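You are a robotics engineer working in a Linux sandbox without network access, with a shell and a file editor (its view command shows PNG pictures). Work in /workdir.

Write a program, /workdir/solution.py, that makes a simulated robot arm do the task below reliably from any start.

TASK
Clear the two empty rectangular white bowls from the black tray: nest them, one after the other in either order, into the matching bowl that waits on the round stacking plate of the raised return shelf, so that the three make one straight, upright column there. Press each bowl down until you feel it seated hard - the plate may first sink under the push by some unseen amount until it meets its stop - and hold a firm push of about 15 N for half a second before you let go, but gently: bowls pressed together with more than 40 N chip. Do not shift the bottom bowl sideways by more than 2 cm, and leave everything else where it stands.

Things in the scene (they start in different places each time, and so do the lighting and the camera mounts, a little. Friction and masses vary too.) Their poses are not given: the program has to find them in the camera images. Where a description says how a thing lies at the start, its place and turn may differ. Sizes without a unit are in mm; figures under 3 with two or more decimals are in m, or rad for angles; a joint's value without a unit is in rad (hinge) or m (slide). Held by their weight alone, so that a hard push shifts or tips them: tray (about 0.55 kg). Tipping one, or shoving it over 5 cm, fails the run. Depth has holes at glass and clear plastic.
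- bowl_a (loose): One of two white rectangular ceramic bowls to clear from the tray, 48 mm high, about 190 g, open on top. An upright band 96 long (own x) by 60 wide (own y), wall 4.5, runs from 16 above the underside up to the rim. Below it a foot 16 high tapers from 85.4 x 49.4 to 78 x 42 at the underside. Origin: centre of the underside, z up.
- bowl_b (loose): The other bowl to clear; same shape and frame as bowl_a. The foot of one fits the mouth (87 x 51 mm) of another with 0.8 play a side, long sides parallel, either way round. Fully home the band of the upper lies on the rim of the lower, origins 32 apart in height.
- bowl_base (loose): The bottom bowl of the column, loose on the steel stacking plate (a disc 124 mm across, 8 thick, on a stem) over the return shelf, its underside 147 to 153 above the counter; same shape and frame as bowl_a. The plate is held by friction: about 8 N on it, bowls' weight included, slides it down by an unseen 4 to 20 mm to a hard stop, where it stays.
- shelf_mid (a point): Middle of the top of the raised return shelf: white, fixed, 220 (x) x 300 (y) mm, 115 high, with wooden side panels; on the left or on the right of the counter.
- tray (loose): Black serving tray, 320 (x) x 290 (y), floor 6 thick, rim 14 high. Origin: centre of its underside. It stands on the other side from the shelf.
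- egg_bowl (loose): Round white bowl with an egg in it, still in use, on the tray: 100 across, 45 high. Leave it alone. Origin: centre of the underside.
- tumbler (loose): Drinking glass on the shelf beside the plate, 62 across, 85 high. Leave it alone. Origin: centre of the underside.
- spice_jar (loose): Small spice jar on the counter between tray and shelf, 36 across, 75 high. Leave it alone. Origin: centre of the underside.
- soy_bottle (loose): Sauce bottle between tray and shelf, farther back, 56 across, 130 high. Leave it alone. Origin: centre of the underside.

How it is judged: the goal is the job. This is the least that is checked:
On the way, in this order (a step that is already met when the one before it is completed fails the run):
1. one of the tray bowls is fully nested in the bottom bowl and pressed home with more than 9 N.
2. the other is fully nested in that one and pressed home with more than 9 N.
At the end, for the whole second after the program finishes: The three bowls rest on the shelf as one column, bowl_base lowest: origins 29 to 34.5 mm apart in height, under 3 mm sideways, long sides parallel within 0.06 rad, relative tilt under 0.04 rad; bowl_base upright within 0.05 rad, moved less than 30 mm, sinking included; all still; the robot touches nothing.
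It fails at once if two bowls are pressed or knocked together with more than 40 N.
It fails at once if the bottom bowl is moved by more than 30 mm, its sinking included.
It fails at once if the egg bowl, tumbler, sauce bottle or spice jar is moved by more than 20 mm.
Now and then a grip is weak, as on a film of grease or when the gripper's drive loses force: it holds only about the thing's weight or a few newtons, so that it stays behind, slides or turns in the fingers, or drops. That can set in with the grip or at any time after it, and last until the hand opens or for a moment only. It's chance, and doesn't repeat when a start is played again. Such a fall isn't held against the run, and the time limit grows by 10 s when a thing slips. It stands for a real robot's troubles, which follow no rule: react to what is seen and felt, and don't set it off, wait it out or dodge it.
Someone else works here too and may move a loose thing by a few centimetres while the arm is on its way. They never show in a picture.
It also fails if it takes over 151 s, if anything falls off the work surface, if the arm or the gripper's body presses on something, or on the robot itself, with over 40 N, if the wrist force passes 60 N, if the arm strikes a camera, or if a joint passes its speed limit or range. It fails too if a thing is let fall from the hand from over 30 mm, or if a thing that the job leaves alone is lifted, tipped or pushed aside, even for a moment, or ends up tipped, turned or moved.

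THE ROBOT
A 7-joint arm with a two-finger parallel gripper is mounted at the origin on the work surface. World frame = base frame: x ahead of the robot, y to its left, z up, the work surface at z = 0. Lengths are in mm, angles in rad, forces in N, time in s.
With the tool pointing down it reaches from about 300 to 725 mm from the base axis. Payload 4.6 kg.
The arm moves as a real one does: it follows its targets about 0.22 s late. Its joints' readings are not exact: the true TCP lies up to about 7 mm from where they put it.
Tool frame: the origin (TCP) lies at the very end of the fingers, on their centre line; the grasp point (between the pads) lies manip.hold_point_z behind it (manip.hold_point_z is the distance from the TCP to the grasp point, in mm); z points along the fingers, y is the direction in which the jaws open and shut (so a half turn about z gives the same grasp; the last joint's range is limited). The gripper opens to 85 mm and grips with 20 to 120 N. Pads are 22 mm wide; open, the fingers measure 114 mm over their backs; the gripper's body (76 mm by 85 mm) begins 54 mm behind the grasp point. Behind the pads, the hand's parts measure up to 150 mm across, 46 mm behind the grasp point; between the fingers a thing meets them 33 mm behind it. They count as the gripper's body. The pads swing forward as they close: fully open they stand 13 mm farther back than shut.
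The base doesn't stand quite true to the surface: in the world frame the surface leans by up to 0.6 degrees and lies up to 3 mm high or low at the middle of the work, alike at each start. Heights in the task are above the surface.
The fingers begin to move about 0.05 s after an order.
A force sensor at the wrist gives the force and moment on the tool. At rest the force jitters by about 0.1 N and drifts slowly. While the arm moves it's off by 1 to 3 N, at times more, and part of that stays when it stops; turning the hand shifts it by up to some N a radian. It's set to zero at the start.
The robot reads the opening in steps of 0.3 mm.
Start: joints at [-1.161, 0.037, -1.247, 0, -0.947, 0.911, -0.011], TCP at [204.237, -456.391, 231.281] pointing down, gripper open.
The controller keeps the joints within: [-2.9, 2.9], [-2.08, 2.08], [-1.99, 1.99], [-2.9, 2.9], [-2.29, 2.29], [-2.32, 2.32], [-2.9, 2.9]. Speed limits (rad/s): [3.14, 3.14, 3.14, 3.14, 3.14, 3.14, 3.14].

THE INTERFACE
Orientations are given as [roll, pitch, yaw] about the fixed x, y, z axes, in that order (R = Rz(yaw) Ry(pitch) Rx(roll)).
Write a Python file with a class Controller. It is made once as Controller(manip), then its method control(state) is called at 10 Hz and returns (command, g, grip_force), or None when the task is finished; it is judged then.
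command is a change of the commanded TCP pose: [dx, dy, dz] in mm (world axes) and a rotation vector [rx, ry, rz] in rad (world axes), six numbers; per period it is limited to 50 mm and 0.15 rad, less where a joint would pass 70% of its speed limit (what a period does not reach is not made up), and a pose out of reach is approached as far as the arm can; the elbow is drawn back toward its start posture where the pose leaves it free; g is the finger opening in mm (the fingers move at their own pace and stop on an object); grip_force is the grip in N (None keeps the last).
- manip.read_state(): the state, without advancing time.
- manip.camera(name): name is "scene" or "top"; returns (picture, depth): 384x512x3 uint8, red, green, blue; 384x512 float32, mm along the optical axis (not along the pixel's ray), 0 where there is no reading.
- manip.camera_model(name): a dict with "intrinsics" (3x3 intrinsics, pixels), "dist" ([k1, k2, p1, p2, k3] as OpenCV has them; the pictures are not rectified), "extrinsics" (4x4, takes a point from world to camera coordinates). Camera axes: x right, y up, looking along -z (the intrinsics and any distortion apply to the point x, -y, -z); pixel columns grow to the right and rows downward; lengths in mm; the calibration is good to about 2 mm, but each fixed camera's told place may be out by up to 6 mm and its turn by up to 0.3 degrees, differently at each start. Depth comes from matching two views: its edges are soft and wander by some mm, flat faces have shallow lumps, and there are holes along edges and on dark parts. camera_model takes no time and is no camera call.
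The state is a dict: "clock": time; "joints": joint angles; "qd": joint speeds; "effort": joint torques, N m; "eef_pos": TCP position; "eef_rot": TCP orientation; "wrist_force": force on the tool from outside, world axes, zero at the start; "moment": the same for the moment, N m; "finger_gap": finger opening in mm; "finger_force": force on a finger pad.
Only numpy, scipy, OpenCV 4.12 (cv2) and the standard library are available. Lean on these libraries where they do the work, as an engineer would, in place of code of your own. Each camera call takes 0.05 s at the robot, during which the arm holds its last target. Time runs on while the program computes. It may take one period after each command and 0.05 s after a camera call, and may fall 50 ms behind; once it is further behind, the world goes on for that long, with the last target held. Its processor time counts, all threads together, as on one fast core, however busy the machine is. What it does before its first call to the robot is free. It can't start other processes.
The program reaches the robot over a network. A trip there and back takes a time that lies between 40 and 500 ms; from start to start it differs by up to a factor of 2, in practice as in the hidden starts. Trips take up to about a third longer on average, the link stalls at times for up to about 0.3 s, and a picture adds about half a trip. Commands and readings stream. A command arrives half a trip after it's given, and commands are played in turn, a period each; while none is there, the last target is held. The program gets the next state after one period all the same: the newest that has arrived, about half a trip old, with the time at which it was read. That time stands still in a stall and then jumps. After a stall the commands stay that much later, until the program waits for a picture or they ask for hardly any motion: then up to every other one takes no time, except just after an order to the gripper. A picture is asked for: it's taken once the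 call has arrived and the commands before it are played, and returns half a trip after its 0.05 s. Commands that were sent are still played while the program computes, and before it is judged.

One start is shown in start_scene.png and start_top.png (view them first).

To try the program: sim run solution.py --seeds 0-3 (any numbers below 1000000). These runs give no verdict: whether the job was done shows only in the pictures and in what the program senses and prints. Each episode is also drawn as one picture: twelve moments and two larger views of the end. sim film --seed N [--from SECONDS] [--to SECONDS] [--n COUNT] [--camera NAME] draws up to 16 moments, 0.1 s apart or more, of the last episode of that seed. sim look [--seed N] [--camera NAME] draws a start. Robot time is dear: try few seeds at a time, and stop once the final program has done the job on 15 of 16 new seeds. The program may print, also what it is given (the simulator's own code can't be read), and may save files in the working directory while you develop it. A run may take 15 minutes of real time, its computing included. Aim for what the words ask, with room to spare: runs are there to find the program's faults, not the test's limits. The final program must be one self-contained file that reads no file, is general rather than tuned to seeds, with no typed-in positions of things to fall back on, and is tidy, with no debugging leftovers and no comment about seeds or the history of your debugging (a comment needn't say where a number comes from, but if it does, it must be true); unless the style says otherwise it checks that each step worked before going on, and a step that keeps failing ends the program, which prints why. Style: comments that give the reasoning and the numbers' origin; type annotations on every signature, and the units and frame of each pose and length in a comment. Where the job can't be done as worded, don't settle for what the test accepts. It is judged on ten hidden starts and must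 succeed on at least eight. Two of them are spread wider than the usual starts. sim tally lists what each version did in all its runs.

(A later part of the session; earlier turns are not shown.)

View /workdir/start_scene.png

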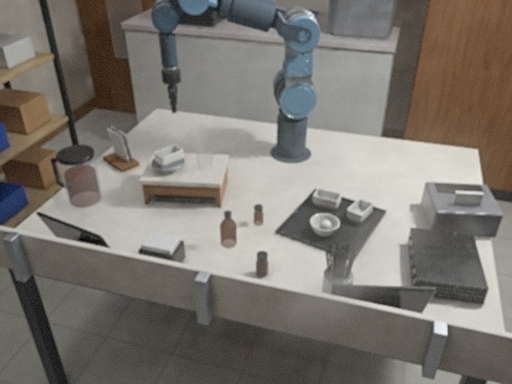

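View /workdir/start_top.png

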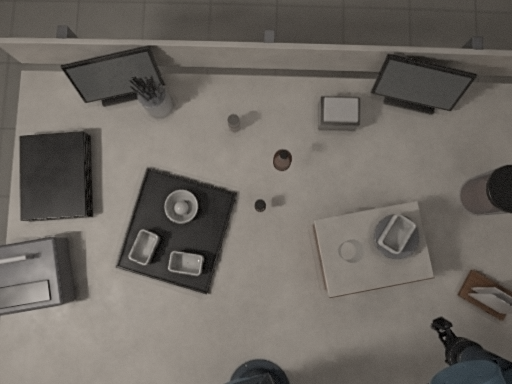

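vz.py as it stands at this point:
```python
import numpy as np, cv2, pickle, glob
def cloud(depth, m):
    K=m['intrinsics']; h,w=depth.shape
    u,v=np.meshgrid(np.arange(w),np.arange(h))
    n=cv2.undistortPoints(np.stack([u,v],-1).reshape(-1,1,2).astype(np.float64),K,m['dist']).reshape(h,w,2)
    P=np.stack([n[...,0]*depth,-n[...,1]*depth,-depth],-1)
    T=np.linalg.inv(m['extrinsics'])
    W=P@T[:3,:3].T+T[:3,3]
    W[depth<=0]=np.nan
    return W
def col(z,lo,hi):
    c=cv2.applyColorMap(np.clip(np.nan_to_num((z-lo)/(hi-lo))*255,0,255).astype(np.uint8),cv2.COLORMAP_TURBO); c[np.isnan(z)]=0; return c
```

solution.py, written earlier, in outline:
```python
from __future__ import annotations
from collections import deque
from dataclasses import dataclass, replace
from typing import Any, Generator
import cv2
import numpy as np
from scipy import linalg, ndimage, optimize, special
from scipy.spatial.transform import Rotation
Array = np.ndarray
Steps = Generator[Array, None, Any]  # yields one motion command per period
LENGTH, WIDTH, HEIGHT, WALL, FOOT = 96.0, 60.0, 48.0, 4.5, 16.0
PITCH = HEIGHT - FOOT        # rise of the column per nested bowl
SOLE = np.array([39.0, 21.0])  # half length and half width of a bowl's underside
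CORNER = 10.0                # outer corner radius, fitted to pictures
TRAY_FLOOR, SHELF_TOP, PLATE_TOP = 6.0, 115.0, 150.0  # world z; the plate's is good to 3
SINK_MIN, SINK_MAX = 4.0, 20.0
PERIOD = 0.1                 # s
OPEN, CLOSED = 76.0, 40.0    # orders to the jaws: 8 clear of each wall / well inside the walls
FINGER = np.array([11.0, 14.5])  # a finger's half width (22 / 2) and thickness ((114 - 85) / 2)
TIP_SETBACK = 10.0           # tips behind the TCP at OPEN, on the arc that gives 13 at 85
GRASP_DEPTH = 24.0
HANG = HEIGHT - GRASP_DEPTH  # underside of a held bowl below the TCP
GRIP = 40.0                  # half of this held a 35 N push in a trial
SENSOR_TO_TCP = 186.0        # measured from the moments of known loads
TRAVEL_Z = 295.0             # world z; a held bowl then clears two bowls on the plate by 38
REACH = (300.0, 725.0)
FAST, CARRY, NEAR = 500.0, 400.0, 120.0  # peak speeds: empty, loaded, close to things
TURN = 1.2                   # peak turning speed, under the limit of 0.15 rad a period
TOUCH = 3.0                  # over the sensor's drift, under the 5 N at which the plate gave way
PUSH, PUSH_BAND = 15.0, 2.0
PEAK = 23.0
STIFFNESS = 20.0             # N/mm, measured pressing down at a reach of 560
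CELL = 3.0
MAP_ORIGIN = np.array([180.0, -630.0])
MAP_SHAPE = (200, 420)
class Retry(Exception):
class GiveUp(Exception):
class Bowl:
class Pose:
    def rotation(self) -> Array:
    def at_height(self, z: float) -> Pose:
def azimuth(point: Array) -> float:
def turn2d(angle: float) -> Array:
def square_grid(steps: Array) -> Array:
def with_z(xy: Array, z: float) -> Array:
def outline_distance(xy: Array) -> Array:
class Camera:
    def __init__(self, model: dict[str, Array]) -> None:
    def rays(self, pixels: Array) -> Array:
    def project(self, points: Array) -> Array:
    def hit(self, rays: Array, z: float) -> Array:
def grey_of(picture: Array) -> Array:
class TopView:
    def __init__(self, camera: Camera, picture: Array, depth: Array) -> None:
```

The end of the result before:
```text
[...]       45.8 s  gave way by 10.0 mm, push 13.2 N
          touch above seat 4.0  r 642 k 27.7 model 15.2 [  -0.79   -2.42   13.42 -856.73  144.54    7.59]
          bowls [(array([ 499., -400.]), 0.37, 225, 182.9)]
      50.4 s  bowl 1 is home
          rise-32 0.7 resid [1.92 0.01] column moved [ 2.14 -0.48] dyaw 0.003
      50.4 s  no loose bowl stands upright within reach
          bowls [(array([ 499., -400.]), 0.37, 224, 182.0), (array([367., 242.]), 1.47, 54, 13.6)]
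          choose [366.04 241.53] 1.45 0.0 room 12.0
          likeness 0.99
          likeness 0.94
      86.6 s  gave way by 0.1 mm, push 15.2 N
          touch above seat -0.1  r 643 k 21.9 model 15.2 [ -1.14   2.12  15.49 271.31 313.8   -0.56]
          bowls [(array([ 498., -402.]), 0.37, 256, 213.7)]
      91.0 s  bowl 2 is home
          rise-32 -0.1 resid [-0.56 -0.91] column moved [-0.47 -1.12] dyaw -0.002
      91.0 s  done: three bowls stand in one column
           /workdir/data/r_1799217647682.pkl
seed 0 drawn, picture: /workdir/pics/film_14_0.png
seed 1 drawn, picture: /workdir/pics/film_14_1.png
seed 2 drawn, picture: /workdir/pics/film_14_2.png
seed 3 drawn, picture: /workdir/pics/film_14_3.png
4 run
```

View /workdir/pics/film_14_1.png

```bash
cd /workdir; cat > lg.py <<'E'
import pickle,sys,numpy as np
np.set_printoptions(precision=2,suppress=True,linewidth=200)
d=pickle.load(open('data/r_%s.pkl'%sys.argv[1],'rb')); k=int(sys.argv[4]) if len(sys.argv)>4 else 1
for p,z,j,st in d['log'][::k]:
    if float(sys.argv[2])<=st['clock']<=float(sys.argv[3]): print('%.2f'%st['clock'],p,st['eef_pos']-p,st['wrist_force']-z[:3],(st['moment']*1000-z[3:]).round(),j,round(st['finger_gap'],1),round(st['finger_force']),'%.3f'%abs(st['qd']).max())
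E
python3 lg.py 1799217698532 14.5 21 2; echo; python3 lg.py 1799217764153 27 54 3; echo; python3 lg.py 1799217594462 72 79
cat > dv.py <<'E'
import solution as S, pickle,sys,cv2,numpy as np
from vz import col
def show(files):
    T=[]
    for f,ix in files:
        d=pickle.load(open('data/r_%s.pkl'%f,'rb')); cam=S.Camera(d['top']); P=[p for p in d['pics'] if p[0]=='top']
        for i in ix:
            v=S.TopView(cam,*P[i][1]); print(f,i,P[i][2]['clock'],[(c[0],round(c[1],2)) for c in v._candidates()])
            h=v.heights.copy(); h[v.gaps>1.5]=np.nan
            T.append(np.hstack([P[i][1][0][...,::-1],cv2.resize(col(h[::-1,::-1],-10,260),(806,384),interpolation=0)]))
    cv2.imwrite('a.png',np.vstack(T))
if __name__=='__main__': show([(a.split(':')[0],eval(a.split(':')[1]+',')) for a in sys.argv[1:]])
E
python3 dv.py 1799217764153:3,5 1799217647682:2,4
```

View /workdir/a.png

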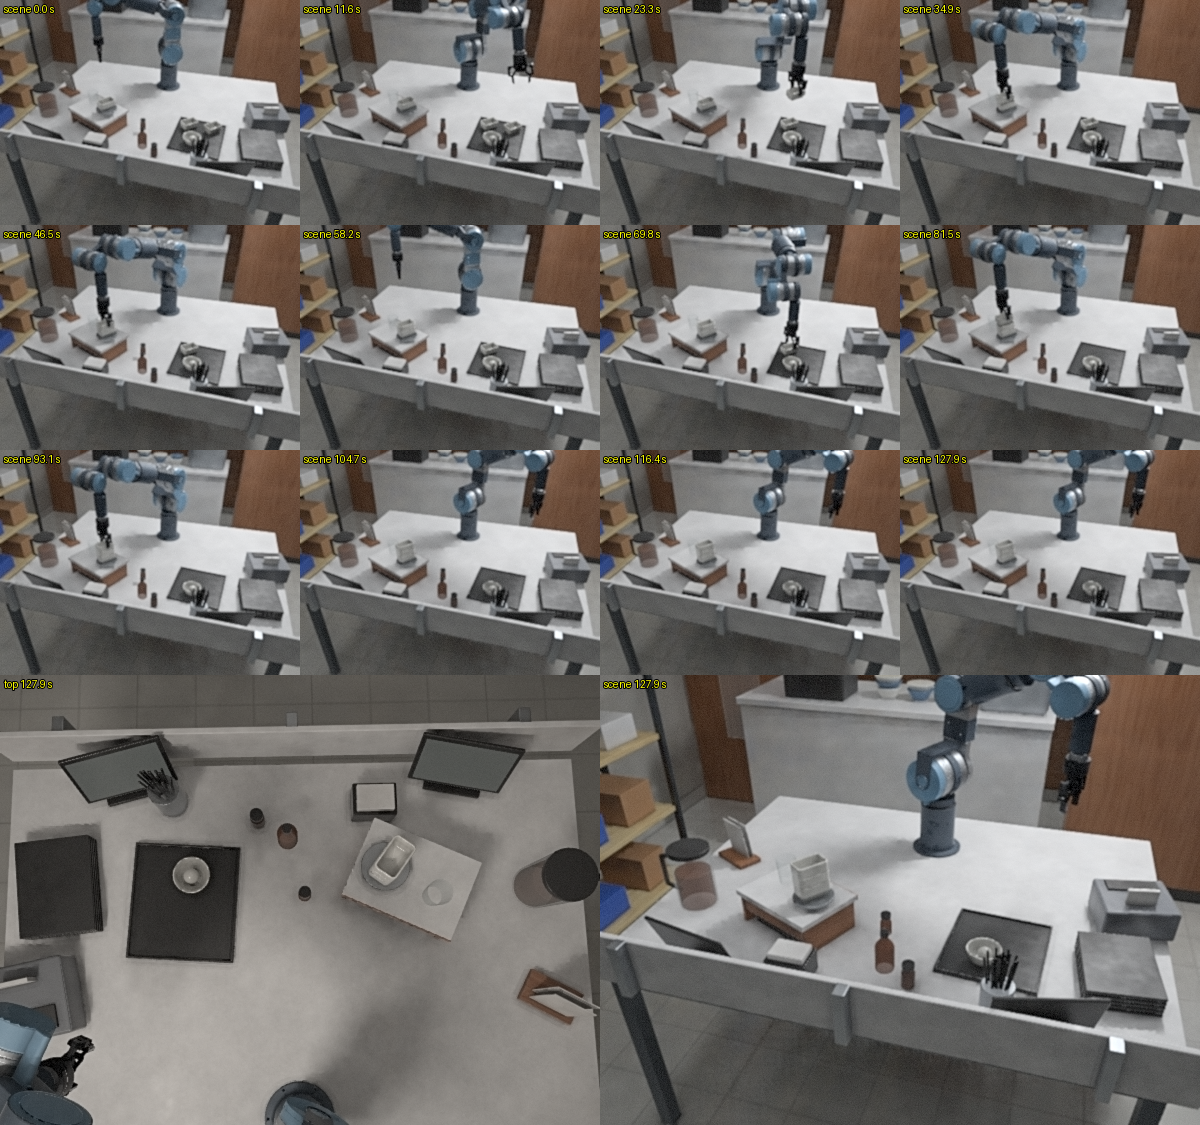

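```text
14.65 [ 404.69 -383.02  107.79] [ -0.47  -2.84 166.72] [-0.33  0.25  1.42] [ 6.  1. 12.] 76.0 76.1 0 0.215
14.85 [ 404.69 -383.02  104.  ] [ -0.04  -0.71 131.1 ] [-0.13 -0.01 -0.3 ] [-5. -6. -7.] 76.0 76.1 0 0.542
15.04 [ 404.69 -383.02  104.  ] [ 0.11 -0.38 83.79] [-0.63 -1.18  0.4 ] [-5. -0.  9.] 76.0 76.1 0 0.553
15.25 [ 404.69 -383.02  100.93] [-0.01 -0.19 39.95] [-1.47  0.29 -0.64] [  2. -18.   9.] 76.0 76.1 0 0.389
16.23 [ 404.69 -383.02   82.23] [-0.01  0.02 21.61] [-0.2  -0.3   0.37] [ 0. -4. -2.] 76.0 76.1 0 0.003
16.43 [ 404.69 -383.02   59.73] [-0.03  0.05 44.08] [-0.16 -0.48  0.26] [ -0. -17.   7.] 76.0 76.1 0 0.001
16.63 [ 404.69 -383.02   49.  ] [-0.06  0.07 54.67] [-0.48 -0.1   0.55] [11. -6. -4.] 76.0 76.1 0 0.016
16.83 [ 404.69 -383.02   49.  ] [-0.1   0.09 49.18] [-0.02 -0.42  0.86] [ 10. -12.   7.] 76.0 76.1 0 0.115
17.03 [ 404.69 -383.02   49.  ] [-0.01  0.01 31.35] [ 0.71 -0.79 -0.15] [ 0. -3.  6.] 76.0 76.1 0 0.173
17.23 [ 404.69 -383.02   49.  ] [-0.12  0.1  11.49] [ 0.1   0.22 -0.33] [ 7. -2. -1.] 76.0 76.1 0 0.127
17.43 [ 404.69 -383.02   49.  ] [-0.11  0.11  2.09] [-0.3  -0.42 -0.14] [ 7. -0. 14.] 76.0 76.1 0 0.050
17.63 [ 404.69 -383.02   49.  ] [ 0.2  -0.2  -0.14] [-0.24 -0.58  0.2 ] [ 8. -5. -6.] 76.0 76.1 0 0.037
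17.83 [ 404.69 -383.02   49.  ] [ 0.03 -0.03 -0.34] [-0.09 -0.24  0.13] [ 5. -6.  8.] 76.0 76.1 0 0.032
18.04 [ 404.69 -383.02   49.  ] [-0.    0.   -0.23] [-0.44 -0.56  0.11] [ 9. -5.  6.] 76.0 76.1 0 0.030
18.23 [ 404.69 -383.02   49.  ] [-0.03  0.02 -0.2 ] [-0.15 -0.39  0.26] [ 2. -6.  1.] 76.0 76.1 0 0.029
18.43 [ 404.69 -383.02   49.  ] [-0.04  0.04 -0.2 ] [-0.12 -0.38  0.28] [22. -4. -1.] 76.0 76.1 0 0.026
18.63 [ 404.69 -383.02   49.  ] [-0.06  0.05 -0.2 ] [-0.01 -0.27  0.11] [ 2. -7.  2.] 76.0 76.1 0 0.025
18.83 [ 404.69 -383.02   49.  ] [-0.05  0.05 -0.2 ] [-0.07 -0.47  0.35] [10. -8.  2.] 76.0 76.1 0 0.022
19.03 [ 404.69 -383.02   49.  ] [-0.06  0.05 -0.2 ] [-0.15 -0.31  0.37] [ 7. -3.  8.] 76.0 76.1 0 0.021
19.23 [ 404.69 -383.02   49.  ] [-0.05  0.05 -0.19] [-0.23 -0.27  0.28] [ 1. -1.  2.] 76.0 76.1 0 0.018
19.43 [ 404.69 -383.02   49.  ] [-0.03  0.03 -0.12] [-0.24 -0.31  0.21] [ 4. -7.  5.] 76.0 76.1 0 0.016
19.64 [ 404.69 -383.02   49.  ] [ 0.04  0.05 -0.01] [-0.17 -0.24 -0.06] [ 2. -4. -3.] 76.0 76.1 0 0.015
19.83 [ 404.69 -383.02   49.  ] [0.05 0.05 0.  ] [-0.32 -0.27  0.12] [4. 2. 7.] 76.0 76.1 0 0.016
20.04 [ 404.69 -383.02   49.  ] [0.05 0.05 0.01] [-0.16 -0.34  0.19] [ 6. -8. -3.] 76.0 76.1 0 0.013
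20.23 [ 404.69 -383.02   49.  ] [0.   0.   0.01] [-0.06 -0.12  0.16] [22. -7. -2.] 76.0 76.1 0 0.015
20.43 [ 404.69 -383.02   49.  ] [0.01 0.   0.02] [-0.21 -0.36  0.31] [2. 9. 2.] 76.0 76.1 0 0.013
20.63 [ 404.69 -383.02   49.  ] [ 0.01 -0.    0.02] [-0.41 -0.23  0.41] [11.  1. -7.] 76.0 76.1 0 0.011
20.83 [ 404.69 -383.02   53.66] [ 0.    0.   -4.65] [-0.16 -0.39 -0.01] [ 1.  1. 20.] 76.0 76.1 0 0.010

27.08 [ 647.32 -233.33  229.  ] [-0.02 -0.11  0.44] [ 0.44  0.26 -2.18] [-8. -4.  9.] 40.0 59.3 43 0.022
27.38 [ 647.32 -233.33  229.  ] [-0.22 -0.04 -0.19] [ 0.53  0.45 -2.04] [-14. -11.  -4.] 40.0 59.3 43 0.011
27.68 [ 647.32 -233.33  229.  ] [-0.17 -0.06 -0.23] [ 0.19  0.35 -2.01] [-12. -18.   6.] 40.0 59.3 43 0.009
27.98 [ 647.32 -233.33  227.8 ] [-0.08 -0.09  0.95] [ 0.06 -0.15 -0.01] [ 14. -17.   5.] 40.0 59.3 43 0.007
28.28 [ 647.32 -233.33  226.  ] [-0.06 -0.09  2.77] [ 0.15  0.03 -0.01] [  0. -13.   2.] 40.0 59.3 43 0.006
28.58 [ 647.32 -233.33  224.94] [ 0.3  -0.23  3.49] [ 0.24 -0.25 -0.01] [-7.  3. -6.] 40.0 59.3 43 0.016
28.88 [ 647.32 -233.33  223.14] [-0.01 -0.11  2.78] [ 0.03 -0.23  0.09] [ 4. 13.  0.] 40.0 59.3 43 0.018
29.18 [ 647.32 -233.33  221.34] [-0.04 -0.1   3.49] [-0.07  0.21  0.43] [-2.  8.  1.] 40.0 59.3 43 0.015
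29.48 [ 647.32 -233.33  223.89] [ 0.17 -0.23 -0.11] [-0.56 -0.15  5.38] [-184.  -21.  -18.] 40.0 59.3 44 0.018
29.78 [ 647.32 -233.33  223.89] [-0.   -0.16 -2.23] [-0.15  0.11  5.39] [-121. -113.    3.] 40.0 59.3 44 0.014
30.08 [ 647.32 -233.33  223.89] [-0.25 -0.07 -1.21] [-0.13 -0.03  0.06] [-2. -2. -8.] 40.0 59.3 43 0.018
30.38 [ 647.32 -233.33  223.89] [-0.1  -0.1  -0.39] [ 0.   -0.05  0.03] [-3.  8.  7.] 40.0 59.3 43 0.004
30.68 [ 647.32 -233.33  225.73] [-0.1  -0.06 -2.11] [ 0.18  0.25 -0.15] [ 4. -8.  2.] 40.0 59.3 43 0.003
30.98 [ 649.17 -231.64  225.87] [-2.04 -1.73 -2.23] [ 0.16 -0.06 -0.06] [ 1. -6. -0.] 40.0 59.3 43 0.002
31.28 [ 649.17 -231.64  225.87] [-1.84 -1.79 -1.27] [ 0.04 -0.16  0.01] [  3.   2. -19.] 40.0 59.3 43 0.022
31.58 [ 649.17 -231.64  225.87] [-0.78 -0.74 -0.41] [ 0.04 -0.12 -0.2 ] [  7.   2. -14.] 40.0 59.3 43 0.015
31.88 [ 649.17 -231.64  225.87] [-0.15 -0.12 -0.26] [-0.3  -0.19 -0.18] [14.  3. -7.] 40.0 59.3 43 0.001
32.18 [ 649.17 -231.64  224.67] [-0.06 -0.06  0.97] [-0.02 -0.01  0.06] [ -5. -12.  -6.] 40.0 59.3 43 0.001
32.48 [ 649.17 -231.64  224.12] [-0.06 -0.05  1.5 ] [-0.07 -0.03 -0.06] [ -7. -15.   8.] 40.0 59.3 43 0.002
32.78 [ 649.17 -231.64  223.6 ] [ 0.06 -0.08  1.5 ] [-0.25  0.03  0.19] [-10. -10.   8.] 40.0 59.3 43 0.022
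33.08 [ 649.17 -231.64  222.48] [ 0.2  -0.13  1.5 ] [-0.1  -0.11  0.14] [-16. -10.  11.] 40.0 59.3 43 0.004
33.38 [ 649.17 -231.64  222.08] [ 0.02 -0.08  1.5 ] [-0.17 -0.1   0.16] [-8. -7. -0.] 40.0 59.3 43 0.012
33.68 [ 649.17 -231.64  220.92] [-0.04 -0.05  1.5 ] [ 0.05 -0.23  0.24] [-2. -1.  6.] 40.0 59.3 43 0.004
33.98 [ 649.17 -231.64  220.48] [-0.03 -0.06  1.5 ] [-0.13 -0.01  0.27] [-10.  -9.   7.] 40.0 59.3 43 0.008
34.28 [ 649.17 -231.64  221.16] [ 0.16 -0.13  0.18] [-0.65 -0.47  5.43] [-238.  -16.  -29.] 40.0 59.3 44 0.008
34.58 [ 649.17 -231.64  221.16] [ 0.04 -0.08 -0.68] [-0.34 -0.27  5.77] [-173.  -61.    3.] 40.0 59.3 44 0.006
34.88 [ 649.17 -231.64  221.16] [ 0.03 -0.08 -0.77] [-0.5  -0.13  4.99] [-135.  -38.  -15.] 40.0 59.3 44 0.004
35.18 [ 649.17 -231.64  221.16] [-0.11 -0.03 -0.39] [ 0.11 -0.31  1.06] [-50. -56.  14.] 40.0 59.3 44 0.004
35.48 [ 649.17 -231.64  222.98] [-0.08 -0.03 -2.12] [ 0.12 -0.11  0.63] [-25. -33.   7.] 40.0 59.3 44 0.001
35.78 [ 642.88 -232.56  223.09] [ 6.21  0.88 -2.2 ] [ 0.01 -0.49  0.58] [-19. -20.   4.] 40.0 59.3 44 0.002
36.08 [ 642.87 -232.56  223.09] [ 6.08  0.94 -1.29] [ 0.1  -0.24  0.21] [ -3. -12.   2.] 40.0 59.3 43 0.019
36.38 [ 642.87 -232.56  223.09] [ 2.29  0.9  -0.18] [ 0.14 -0.31  0.42] [ 2. 14. -7.] 40.0 59.3 43 0.081
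36.68 [ 642.87 -232.56  223.09] [ 0.15  0.1  -0.21] [-0.   -0.    0.22] [-3. -2. -1.] 40.0 59.3 43 0.007
36.98 [ 642.87 -232.56  223.09] [-0.02 -0.02 -0.25] [ 0.28 -0.31  0.2 ] [ -5. -18.  14.] 40.0 59.3 43 0.001
37.28 [ 642.87 -232.56  221.36] [-0.08 -0.03  1.45] [-0.25  0.01  0.02] [-9. -2.  3.] 40.0 59.3 43 0.002
37.58 [ 642.87 -232.56  221.31] [-0.07 -0.04  1.45] [0.09 0.14 0.13] [-5. -0. -1.] 40.0 59.3 43 0.004
37.88 [ 642.87 -232.56  220.12] [-0.02 -0.05  1.45] [0.25 0.01 0.09] [-6. 11. -4.] 40.0 59.3 43 0.011
38.17 [ 642.87 -232.56  219.67] [-0.03 -0.05  1.45] [-0.29  0.21  0.33] [-1. -5.  3.] 40.0 59.3 43 0.003
38.48 [ 642.87 -232.56  218.75] [-0.06 -0.1   1.45] [0.06 0.08 0.05] [ -1.  10. -12.] 40.0 59.3 43 0.010
38.78 [ 642.87 -232.56  218.07] [-0.06 -0.1   1.45] [0.09 0.16 0.06] [ -5. -10. -15.] 40.0 59.3 43 0.005
39.08 [ 642.87 -232.56  217.32] [-0.05 -0.09  1.45] [-0.21  0.23 -0.2 ] [-8. -7. 10.] 40.0 59.3 43 0.009
39.38 [ 642.87 -232.56  216.52] [-0.06 -0.09  1.45] [ 0.15  0.36 -0.09] [-12.   2.   0.] 40.0 59.3 43 0.006
39.68 [ 642.87 -232.56  215.83] [-0.06 -0.09  1.45] [0.   0.24 0.23] [-19.  -6.   2.] 40.0 59.3 43 0.010
39.98 [ 642.87 -232.56  215.  ] [-0.06 -0.1   1.45] [-0.19  0.17  0.03] [-13.  -7.  -2.] 40.0 59.3 43 0.006
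40.28 [ 642.87 -232.56  214.32] [-0.05 -0.1   1.45] [-0.13  0.31  0.22] [ 0. -3. -9.] 40.0 59.3 43 0.008
40.58 [ 642.87 -232.56  213.5 ] [-0.06 -0.09  1.45] [ 0.03  0.16 -0.02] [ 2. -1.  1.] 40.0 59.3 43 0.007
40.88 [ 642.87 -232.56  212.8 ] [-0.06 -0.1   1.45] [-0.33  0.23  0.42] [-8.  9.  6.] 40.0 59.3 43 0.008
41.18 [ 642.87 -232.56  212.  ] [-0.07 -0.1   1.45] [0.13 0.17 0.07] [-8. -5. -4.] 40.0 59.3 43 0.008
41.48 [ 642.87 -232.56  211.29] [-0.05 -0.09  1.45] [-0.3   0.02  0.37] [ 2. -8. -6.] 40.0 59.3 43 0.007
41.78 [ 642.87 -232.56  210.5 ] [-0.07 -0.1   1.45] [-0.32  0.17  0.52] [ 0. -1. -7.] 40.0 59.3 43 0.007
42.08 [ 642.87 -232.56  209.77] [-0.06 -0.09  1.45] [-0.16  0.13  0.32] [ -6. -12.   3.] 40.0 59.3 43 0.006
42.38 [ 642.87 -232.56  209.01] [-0.06 -0.1   1.45] [0.03 0.23 0.4 ] [-6. -3. -8.] 40.0 59.3 43 0.006
42.68 [ 642.87 -232.56  208.26] [-0.06 -0.09  1.45] [-0.12  0.22  0.1 ] [ -3.  -4. -11.] 40.0 59.3 43 0.005
42.98 [ 642.87 -232.56  207.5 ] [-0.06 -0.1   1.45] [-0.13  0.22  0.04] [ 1.  6. -1.] 40.0 59.3 43 0.006
43.28 [ 642.87 -232.56  206.75] [-0.06 -0.09  1.45] [-0.39  0.33  0.21] [-10.   9.  -5.] 40.0 59.3 43 0.007
43.58 [ 642.87 -232.56  206.  ] [-0.06 -0.09  1.45] [-0.05  0.08 -0.05] [  1.   1. -10.] 40.0 59.3 43 0.006
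43.88 [ 642.87 -232.56  205.26] [-0.06 -0.09  1.45] [-0.23 -0.11  0.16] [-5.  1. -6.] 40.0 59.3 43 0.006
44.18 [ 642.87 -232.56  204.48] [-0.09 -0.08  1.45] [-0.53  0.41  0.42] [37. 43. -7.] 40.0 59.3 43 0.006
44.48 [ 642.87 -232.56  203.74] [-0.07 -0.08  1.45] [-0.46  0.18  0.29] [53. 61.  3.] 40.0 59.3 43 0.007
44.78 [ 642.87 -232.56  203.33] [ 0.05 -0.2   1.45] [-1.61 -0.    5.37] [-201.  245.  -48.] 40.0 59.3 44 0.006
45.08 [ 642.87 -232.56  202.38] [-0.   -0.2   1.45] [-1.37  0.15  5.39] [-226.  172.  -30.] 40.0 59.3 44 0.007
45.38 [ 642.87 -232.56  201.77] [-0.02 -0.15  1.45] [-0.99 -0.15  5.4 ] [-297.  121.  -27.] 40.0 59.3 44 0.006
45.67 [ 642.87 -232.56  200.98] [-0.03 -0.14  1.45] [-0.77 -0.64  5.57] [-319.   85.  -30.] 40.0 59.3 44 0.007
45.98 [ 642.87 -232.56  200.22] [-0.05 -0.14  1.45] [-0.67 -0.58  5.35] [-344.   58.  -14.] 40.0 59.3 44 0.005
46.28 [ 642.87 -232.56  199.49] [-0.05 -0.13  1.45] [-0.35 -0.57  5.41] [-354.   28.  -17.] 40.0 59.3 44 0.006
46.58 [ 642.87 -232.56  198.7 ] [-0.05 -0.13  1.45] [-0.63 -0.6   5.4 ] [-371.   -4.  -12.] 40.0 59.3 44 0.006
46.88 [ 642.87 -232.56  197.99] [-0.05 -0.13  1.45] [-0.33 -0.96  5.29] [-387.  -18.   -9.] 40.0 59.3 44 0.006
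47.18 [ 642.87 -232.56  197.2 ] [-0.06 -0.13  1.45] [-0.14 -1.05  5.45] [-398.  -47.   -6.] 40.0 59.3 44 0.007
47.48 [ 642.87 -232.56  196.48] [-0.06 -0.12  1.45] [-0.27 -0.91  5.24] [-410.  -44.    4.] 40.0 59.3 44 0.005
47.78 [ 642.87 -232.56  195.7 ] [-0.06 -0.13  1.45] [-0.34 -0.94  5.75] [-421.  -65.   -3.] 40.0 59.3 44 0.006
48.08 [ 642.87 -232.56  194.99] [-0.06 -0.13  1.45] [ 0.02 -1.03  5.51] [-430.  -81.    7.] 40.0 59.3 44 0.006
48.38 [ 642.87 -232.56  194.2 ] [-0.06 -0.13  1.45] [-0.04 -0.84  5.62] [-445.  -72.    8.] 40.0 59.3 44 0.007
48.68 [ 642.87 -232.56  193.47] [-0.07 -0.13  1.45] [ 0.11 -1.02  5.36] [-448.  -95.    4.] 40.0 59.3 44 0.007
48.98 [ 642.87 -232.56  192.99] [-0.05 -0.15  1.45] [-1.2  -1.19  9.92] [-629.  215.   -9.] 40.0 59.3 45 0.004
49.28 [ 642.87 -232.56  193.86] [ 0.06 -0.19  0.48] [-2.88 -1.04 16.11] [-724.  634.  -31.] 40.0 59.3 45 0.003
49.58 [ 642.87 -232.56  193.86] [ 0.14 -0.22  0.45] [-3.43 -0.99 19.5 ] [-758.  800.  -37.] 40.0 59.3 46 0.001
49.88 [ 642.87 -232.56  193.86] [ 0.12 -0.21  0.43] [-3.15 -1.3  19.57] [-791.  758.  -24.] 40.0 59.3 46 0.001
50.18 [ 642.87 -232.56  194.01] [ 0.1 -0.2  0.3] [-2.32 -1.42 17.03] [-782.  518.  -22.] 40.0 59.3 45 0.001
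50.48 [ 642.87 -232.56  194.01] [ 0.08 -0.19  0.31] [-1.6  -1.51 16.29] [-796.  379.  -11.] 40.0 59.3 45 0.002
50.78 [ 642.87 -232.56  194.01] [ 0.06 -0.18  0.32] [-0.63 -1.78 13.46] [-765.  183.   -8.] 40.0 59.3 45 0.001
51.08 [ 642.87 -232.56  194.01] [ 0.05 -0.18  0.34] [-0.15 -1.95 11.9 ] [-733.   67.   -1.] 40.0 59.3 45 0.002
51.38 [ 642.87 -232.56  193.76] [ 0.04 -0.17  0.59] [ 0.22 -1.81 11.34] [-733.   -0.   12.] 40.0 59.3 45 0.001
51.68 [ 642.87 -232.56  193.76] [ 0.02 -0.17  0.58] [ 0.19 -1.97 11.6 ] [-751.  -25.   -0.] 40.0 59.3 45 0.001
51.98 [ 642.87 -232.56  193.76] [ 0.02 -0.17  0.58] [ 0.13 -2.07 12.75] [-795.   27.    8.] 40.0 59.3 45 0.002
52.27 [ 642.87 -232.56  193.76] [ 0.01 -0.18  0.57] [-0.07 -2.01 13.28] [-808.   93.    4.] 40.0 59.3 45 0.002
52.58 [ 642.87 -232.56  193.76] [ 0.03 -0.17  0.57] [-0.25 -2.14 13.63] [-830.  108.    2.] 40.0 59.3 45 0.001
52.88 [ 642.87 -232.56  193.76] [ 0.02 -0.17  0.57] [-0.47 -2.14 14.21] [-846.  110.    4.] 40.0 59.3 45 0.002
53.18 [ 642.87 -232.56  194.6 ] [ 0.02 -0.17 -0.27] [-0.36 -2.12 14.64] [-853.  110.    8.] 40.0 59.3 45 0.002
53.48 [ 642.87 -232.56  194.6 ] [ 0.03 -0.17 -0.24] [-0.12 -1.62 11.3 ] [-700.   20.   -3.] 76.0 59.3 45 0.003
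53.78 [ 642.87 -232.56  199.06] [-0.21  0.08 -5.11] [-0.17  0.25  2.38] [ 13. -11.   3.] 76.0 70.8 0 0.008

72.06 [510.85 282.07 234.66] [-0.    0.04  1.32] [-0.1  -0.18 -0.  ] [-14.  -9.  16.] 40.0 59.3 43 0.006
72.16 [510.85 282.07 234.46] [-0.01  0.04  1.32] [-0.22 -0.06 -0.12] [-5.  3.  7.] 40.0 59.3 43 0.005
72.26 [510.85 282.07 234.26] [-0.    0.03  1.32] [0.04 0.13 0.07] [-3.  5.  4.] 40.0 59.3 43 0.004
72.36 [510.85 282.07 234.06] [-0.    0.03  1.32] [-0.28 -0.32 -0.41] [ 8. -9.  6.] 40.0 59.3 43 0.006
72.46 [510.85 282.07 233.85] [-0.    0.04  1.32] [-0.03  0.14 -0.08] [-5. -2.  1.] 40.0 59.3 43 0.005
72.56 [510.85 282.07 233.65] [-0.    0.04  1.32] [0.   0.25 0.11] [  4. -11. -10.] 40.0 59.3 43 0.006
72.66 [510.85 282.07 233.46] [-0.01  0.04  1.32] [-0.26  0.09  0.05] [ 1. 12.  6.] 40.0 59.3 43 0.005
72.76 [510.85 282.07 233.25] [-0.    0.03  1.32] [-0.04 -0.07 -0.07] [  1. -10.  -5.] 40.0 59.3 43 0.006
72.86 [510.85 282.07 233.04] [-0.    0.03  1.32] [-0.05  0.17  0.08] [10. 13.  4.] 40.0 59.3 43 0.005
72.96 [510.85 282.07 232.84] [-0.01  0.03  1.32] [-0.08 -0.06 -0.21] [ 6. -3. -2.] 40.0 59.3 43 0.005
73.06 [510.85 282.07 232.64] [-0.01  0.03  1.32] [-0.06 -0.02 -0.  ] [-7.  5.  8.] 40.0 59.3 43 0.005
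73.16 [510.85 282.07 232.44] [-0.    0.03  1.32] [-0.17  0.25  0.06] [-10.   7.  -2.] 40.0 59.3 43 0.005
73.26 [510.85 282.07 232.24] [-0.01  0.03  1.32] [ 0.03 -0.02 -0.05] [-2. 12. 13.] 40.0 59.3 43 0.005
73.36 [510.85 282.07 232.04] [-0.01  0.03  1.32] [-0.18 -0.04 -0.27] [10. -5.  5.] 40.0 59.3 43 0.004
73.46 [510.85 282.07 231.83] [-0.01  0.03  1.32] [-0.18 -0.23 -0.07] [  2. -10.   2.] 40.0 59.3 43 0.004
73.55 [510.85 282.07 231.65] [-0.01  0.02  1.32] [-0.1  -0.14 -0.17] [-14.  -1.  10.] 40.0 59.3 43 0.004
73.66 [510.85 282.07 231.43] [-0.01  0.03  1.32] [-0.12  0.25 -0.04] [-0. -8.  9.] 40.0 59.3 43 0.005
73.76 [510.85 282.07 231.24] [-0.    0.04  1.32] [-0.25  0.17 -0.04] [  3. -12.   2.] 40.0 59.3 43 0.004
73.85 [510.85 282.07 231.04] [-0.01  0.03  1.32] [-0.21  0.27 -0.04] [ 9. -5.  2.] 40.0 59.3 43 0.004
73.96 [510.85 282.07 230.83] [-0.    0.04  1.32] [-0.31 -0.09  0.08] [ 8.  1. -1.] 40.0 59.3 43 0.006
74.06 [510.85 282.07 230.63] [-0.    0.03  1.32] [-0.08  0.03 -0.05] [-6.  3.  7.] 40.0 59.3 43 0.005
74.16 [510.85 282.07 230.43] [-0.    0.03  1.32] [-0.17  0.01 -0.09] [-8.  5.  7.] 40.0 59.3 43 0.005
74.26 [510.85 282.07 230.23] [-0.01  0.03  1.32] [-0.13 -0.26 -0.18] [ 1. -3.  8.] 40.0 59.3 43 0.005
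74.36 [510.85 282.07 230.02] [-0.01  0.03  1.32] [-0.36 -0.15  0.01] [-5. 11. -1.] 40.0 59.3 43 0.006
74.46 [510.85 282.07 229.83] [-0.    0.03  1.32] [-0.45  0.15 -0.02] [ 4. 11.  9.] 40.0 59.3 43 0.005
74.56 [510.85 282.07 229.63] [-0.    0.03  1.32] [-0.14  0.09  0.31] [ 3. -4.  6.] 40.0 59.3 43 0.005
74.66 [510.85 282.07 229.43] [-0.    0.03  1.32] [-0.25  0.26  0.04] [-11.   3.  13.] 40.0 59.3 43 0.006
74.76 [510.85 282.07 229.23] [0.   0.03 1.32] [-0.19  0.13  0.01] [-8.  4.  1.] 40.0 59.3 43 0.003
74.86 [510.85 282.07 229.02] [0.   0.02 1.32] [-0.17  0.06 -0.05] [ 0. -6. -3.] 40.0 59.3 43 0.004
74.95 [510.85 282.07 228.83] [-0.01  0.04  1.32] [-0.26 -0.06 -0.01] [ 8.  1. 11.] 40.0 59.3 43 0.005
75.06 [510.85 282.07 228.62] [0.   0.03 1.32] [-0.3  -0.02 -0.01] [-13.  -8.   1.] 40.0 59.3 43 0.005
75.15 [510.85 282.07 228.44] [0.   0.02 1.32] [-0.25  0.32 -0.04] [-1.  3. -1.] 40.0 59.3 43 0.005
75.26 [510.85 282.07 228.22] [ 0.01 -0.01  1.32] [-0.31  0.34  0.01] [10. 13.  4.] 40.0 59.3 43 0.005
75.36 [510.85 282.07 228.03] [ 0.02 -0.02  1.32] [-0.31  0.15  0.04] [-1.  5.  4.] 40.0 59.3 43 0.004
75.46 [510.85 282.07 227.81] [ 0.02 -0.01  1.32] [-0.24 -0.03  0.18] [-3.  6.  9.] 40.0 59.3 43 0.004
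75.55 [510.85 282.07 227.63] [ 0.01 -0.02  1.32] [-0.21  0.26  0.  ] [-3.  0.  2.] 40.0 59.3 43 0.005
75.66 [510.85 282.07 227.42] [ 0.03 -0.02  1.32] [-0.18  0.1  -0.16] [ 9. 10. -5.] 40.0 59.3 43 0.004
75.76 [510.85 282.07 227.22] [ 0.02 -0.02  1.32] [-0.17  0.22  0.16] [13. -8. -4.] 40.0 59.3 43 0.005
75.86 [510.85 282.07 227.13] [0.06 0.01 1.32] [-0.52  0.07  2.41] [73. 71.  8.] 40.0 59.3 44 0.004
75.96 [510.85 282.07 227.09] [0.13 0.04 1.32] [-1.08  0.84  4.55] [230. 157.  36.] 40.0 59.3 44 0.005
76.06 [510.85 282.07 227.04] [0.2  0.11 1.32] [-1.46  1.21  7.34] [418. 183.  38.] 40.0 59.3 44 0.006
76.16 [510.85 282.07 226.98] [0.26 0.23 1.32] [-1.66  1.42  9.13] [520. 163.  26.] 40.0 59.3 44 0.004
76.26 [510.85 282.07 227.57] [0.32 0.29 0.68] [-1.7   1.62 11.  ] [628. 205.  25.] 40.0 59.3 45 0.004
76.36 [510.85 282.07 227.57] [0.38 0.36 0.66] [-1.84  2.25 12.16] [714. 232.  27.] 40.0 59.3 45 0.004
76.46 [510.85 282.07 227.57] [0.42 0.41 0.64] [-2.12  2.23 12.74] [762. 252.  28.] 40.0 59.3 45 0.003
76.56 [510.85 282.07 227.57] [0.44 0.45 0.62] [-2.08  2.38 13.29] [808. 275.  24.] 40.0 59.3 45 0.002
76.66 [510.85 282.07 227.57] [0.46 0.47 0.61] [-2.15  2.67 13.99] [813. 309.  33.] 40.0 59.3 45 0.003
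76.76 [510.85 282.07 227.57] [0.47 0.48 0.61] [-2.24  2.34 13.65] [804. 301.  29.] 40.0 59.3 45 0.001
76.86 [510.85 282.07 227.57] [0.46 0.48 0.6 ] [-2.22  2.33 13.99] [811. 304.  20.] 40.0 59.3 45 0.001
76.96 [510.85 282.07 227.57] [0.46 0.48 0.61] [-2.04  2.27 13.69] [797. 298.  24.] 40.0 59.3 45 0.001
77.05 [510.85 282.07 227.57] [0.47 0.48 0.6 ] [-2.25  2.19 13.71] [813. 288.  22.] 40.0 59.3 45 0.002
77.16 [510.85 282.07 227.57] [0.46 0.48 0.6 ] [-2.26  2.43 13.77] [817. 297.  29.] 40.0 59.3 45 0.001
77.26 [510.85 282.07 227.57] [0.47 0.48 0.61] [-2.23  2.29 13.75] [805. 306.  19.] 40.0 59.3 45 0.001
77.35 [510.85 282.07 227.57] [0.46 0.47 0.61] [-2.04  2.45 13.9 ] [816. 304.  22.] 40.0 59.3 45 0.002
77.46 [510.85 282.07 227.57] [0.46 0.48 0.61] [-2.07  2.5  13.56] [810. 290.  23.] 40.0 59.3 45 0.001
77.55 [510.85 282.07 227.57] [0.46 0.48 0.6 ] [-2.17  2.49 13.58] [809. 303.  12.] 40.0 59.3 45 0.001
77.66 [510.85 282.07 227.57] [0.47 0.48 0.6 ] [-2.24  2.6  13.7 ] [809. 305.  38.] 40.0 59.3 45 0.001
77.76 [510.85 282.07 227.57] [0.46 0.48 0.61] [-2.37  2.28 13.73] [808. 292.  18.] 40.0 59.3 45 0.002
77.86 [510.85 282.07 227.57] [0.46 0.47 0.6 ] [-2.33  2.56 13.72] [809. 294.  21.] 40.0 59.3 45 0.001
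77.96 [510.85 282.07 228.12] [0.47 0.48 0.07] [-2.31  2.48 13.68] [812. 306.  25.] 40.0 59.3 45 0.001
78.06 [510.85 282.07 228.12] [0.46 0.48 0.05] [-2.16  2.48 13.6 ] [817. 300.  31.] 40.0 59.3 45 0.001
78.16 [510.85 282.07 228.12] [0.47 0.49 0.07] [-2.05  2.34 13.81] [798. 296.  29.] 40.0 59.3 45 0.001
78.26 [510.85 282.07 228.12] [0.46 0.48 0.06] [-2.28  2.5  13.73] [806. 293.  32.] 76.0 59.3 45 0.001
78.36 [510.85 282.07 228.12] [0.46 0.48 0.05] [-2.26  2.5  13.91] [790. 301.  27.] 76.0 59.3 45 0.001
78.46 [510.85 282.07 228.12] [0.46 0.48 0.07] [-2.14  2.21 13.71] [806. 311.  35.] 76.0 59.3 45 0.001
78.56 [510.85 282.07 228.12] [0.44 0.46 0.09] [-1.84  1.85 11.15] [655. 292.  29.] 76.0 59.3 45 0.004
78.66 [510.85 282.07 228.12] [0.4  0.42 0.09] [-0.   -0.18  0.98] [-39.  -1.  -9.] 76.0 59.8 19 0.007
78.76 [510.85 282.07 232.46] [ 0.04  0.21 -4.42] [-0.29  0.33  2.01] [12. 17. -1.] 76.0 73.2 0 0.007
78.86 [510.85 282.07 243.49] [ -0.14   0.12 -15.63] [-0.09 -0.    1.86] [ 7. 18. 12.] 76.0 76.1 0 0.005
78.96 [510.85 282.07 258.18] [ -0.14   0.12 -30.29] [-0.22  0.27  2.03] [ 3. -0. 11.] 76.0 76.1 0 0.004
1799217764153 3 57.0667 [(array([498., 255.]), np.float64(2.27)), (array([ 183., -447.]), np.float64(0.7)), (array([ 642., -225.]), np.float64(2.44)), (array([ 204., -486.]), np.float64(0.35)), (array([ 276., -441.]), np.float64(1.4))]
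1799217764153 5 98.675 [(array([ 222., -474.]), np.float64(0.7)), (array([ 642., -228.]), np.float64(2.44)), (array([ 201., -522.]), np.float64(0.0)), (array([ 279., -474.]), np.float64(1.05)), (array([696.,  12.]), np.float64(1.05)), (array([ 480., -264.]), np.float64(1.05))]
1799217647682 2 9.6917 [(array([195., 207.]), np.float64(0.52)), (array([297., 333.]), np.float64(0.35)), (array([ 498., -402.]), np.float64(0.35)), (array([222., 150.]), np.float64(0.17)), (array([252., 267.]), np.float64(2.97)), (array([366., 246.]), np.float64(1.4)), (array([216., 330.]), np.float64(1.92)), (array([351., 300.]), np.float64(0.52)), (array([303., 198.]), np.float64(0.87))]
1799217647682 4 50.35 [(array([ 186., -465.]), np.float64(0.87)), (array([ 498., -405.]), np.float64(0.35)), (array([ 207., -516.]), np.float64(1.92)), (array([ 234., -483.]), np.float64(1.05)), (array([363., 246.]), np.float64(1.4)), (array([699.,  15.]), np.float64(1.75))]
```

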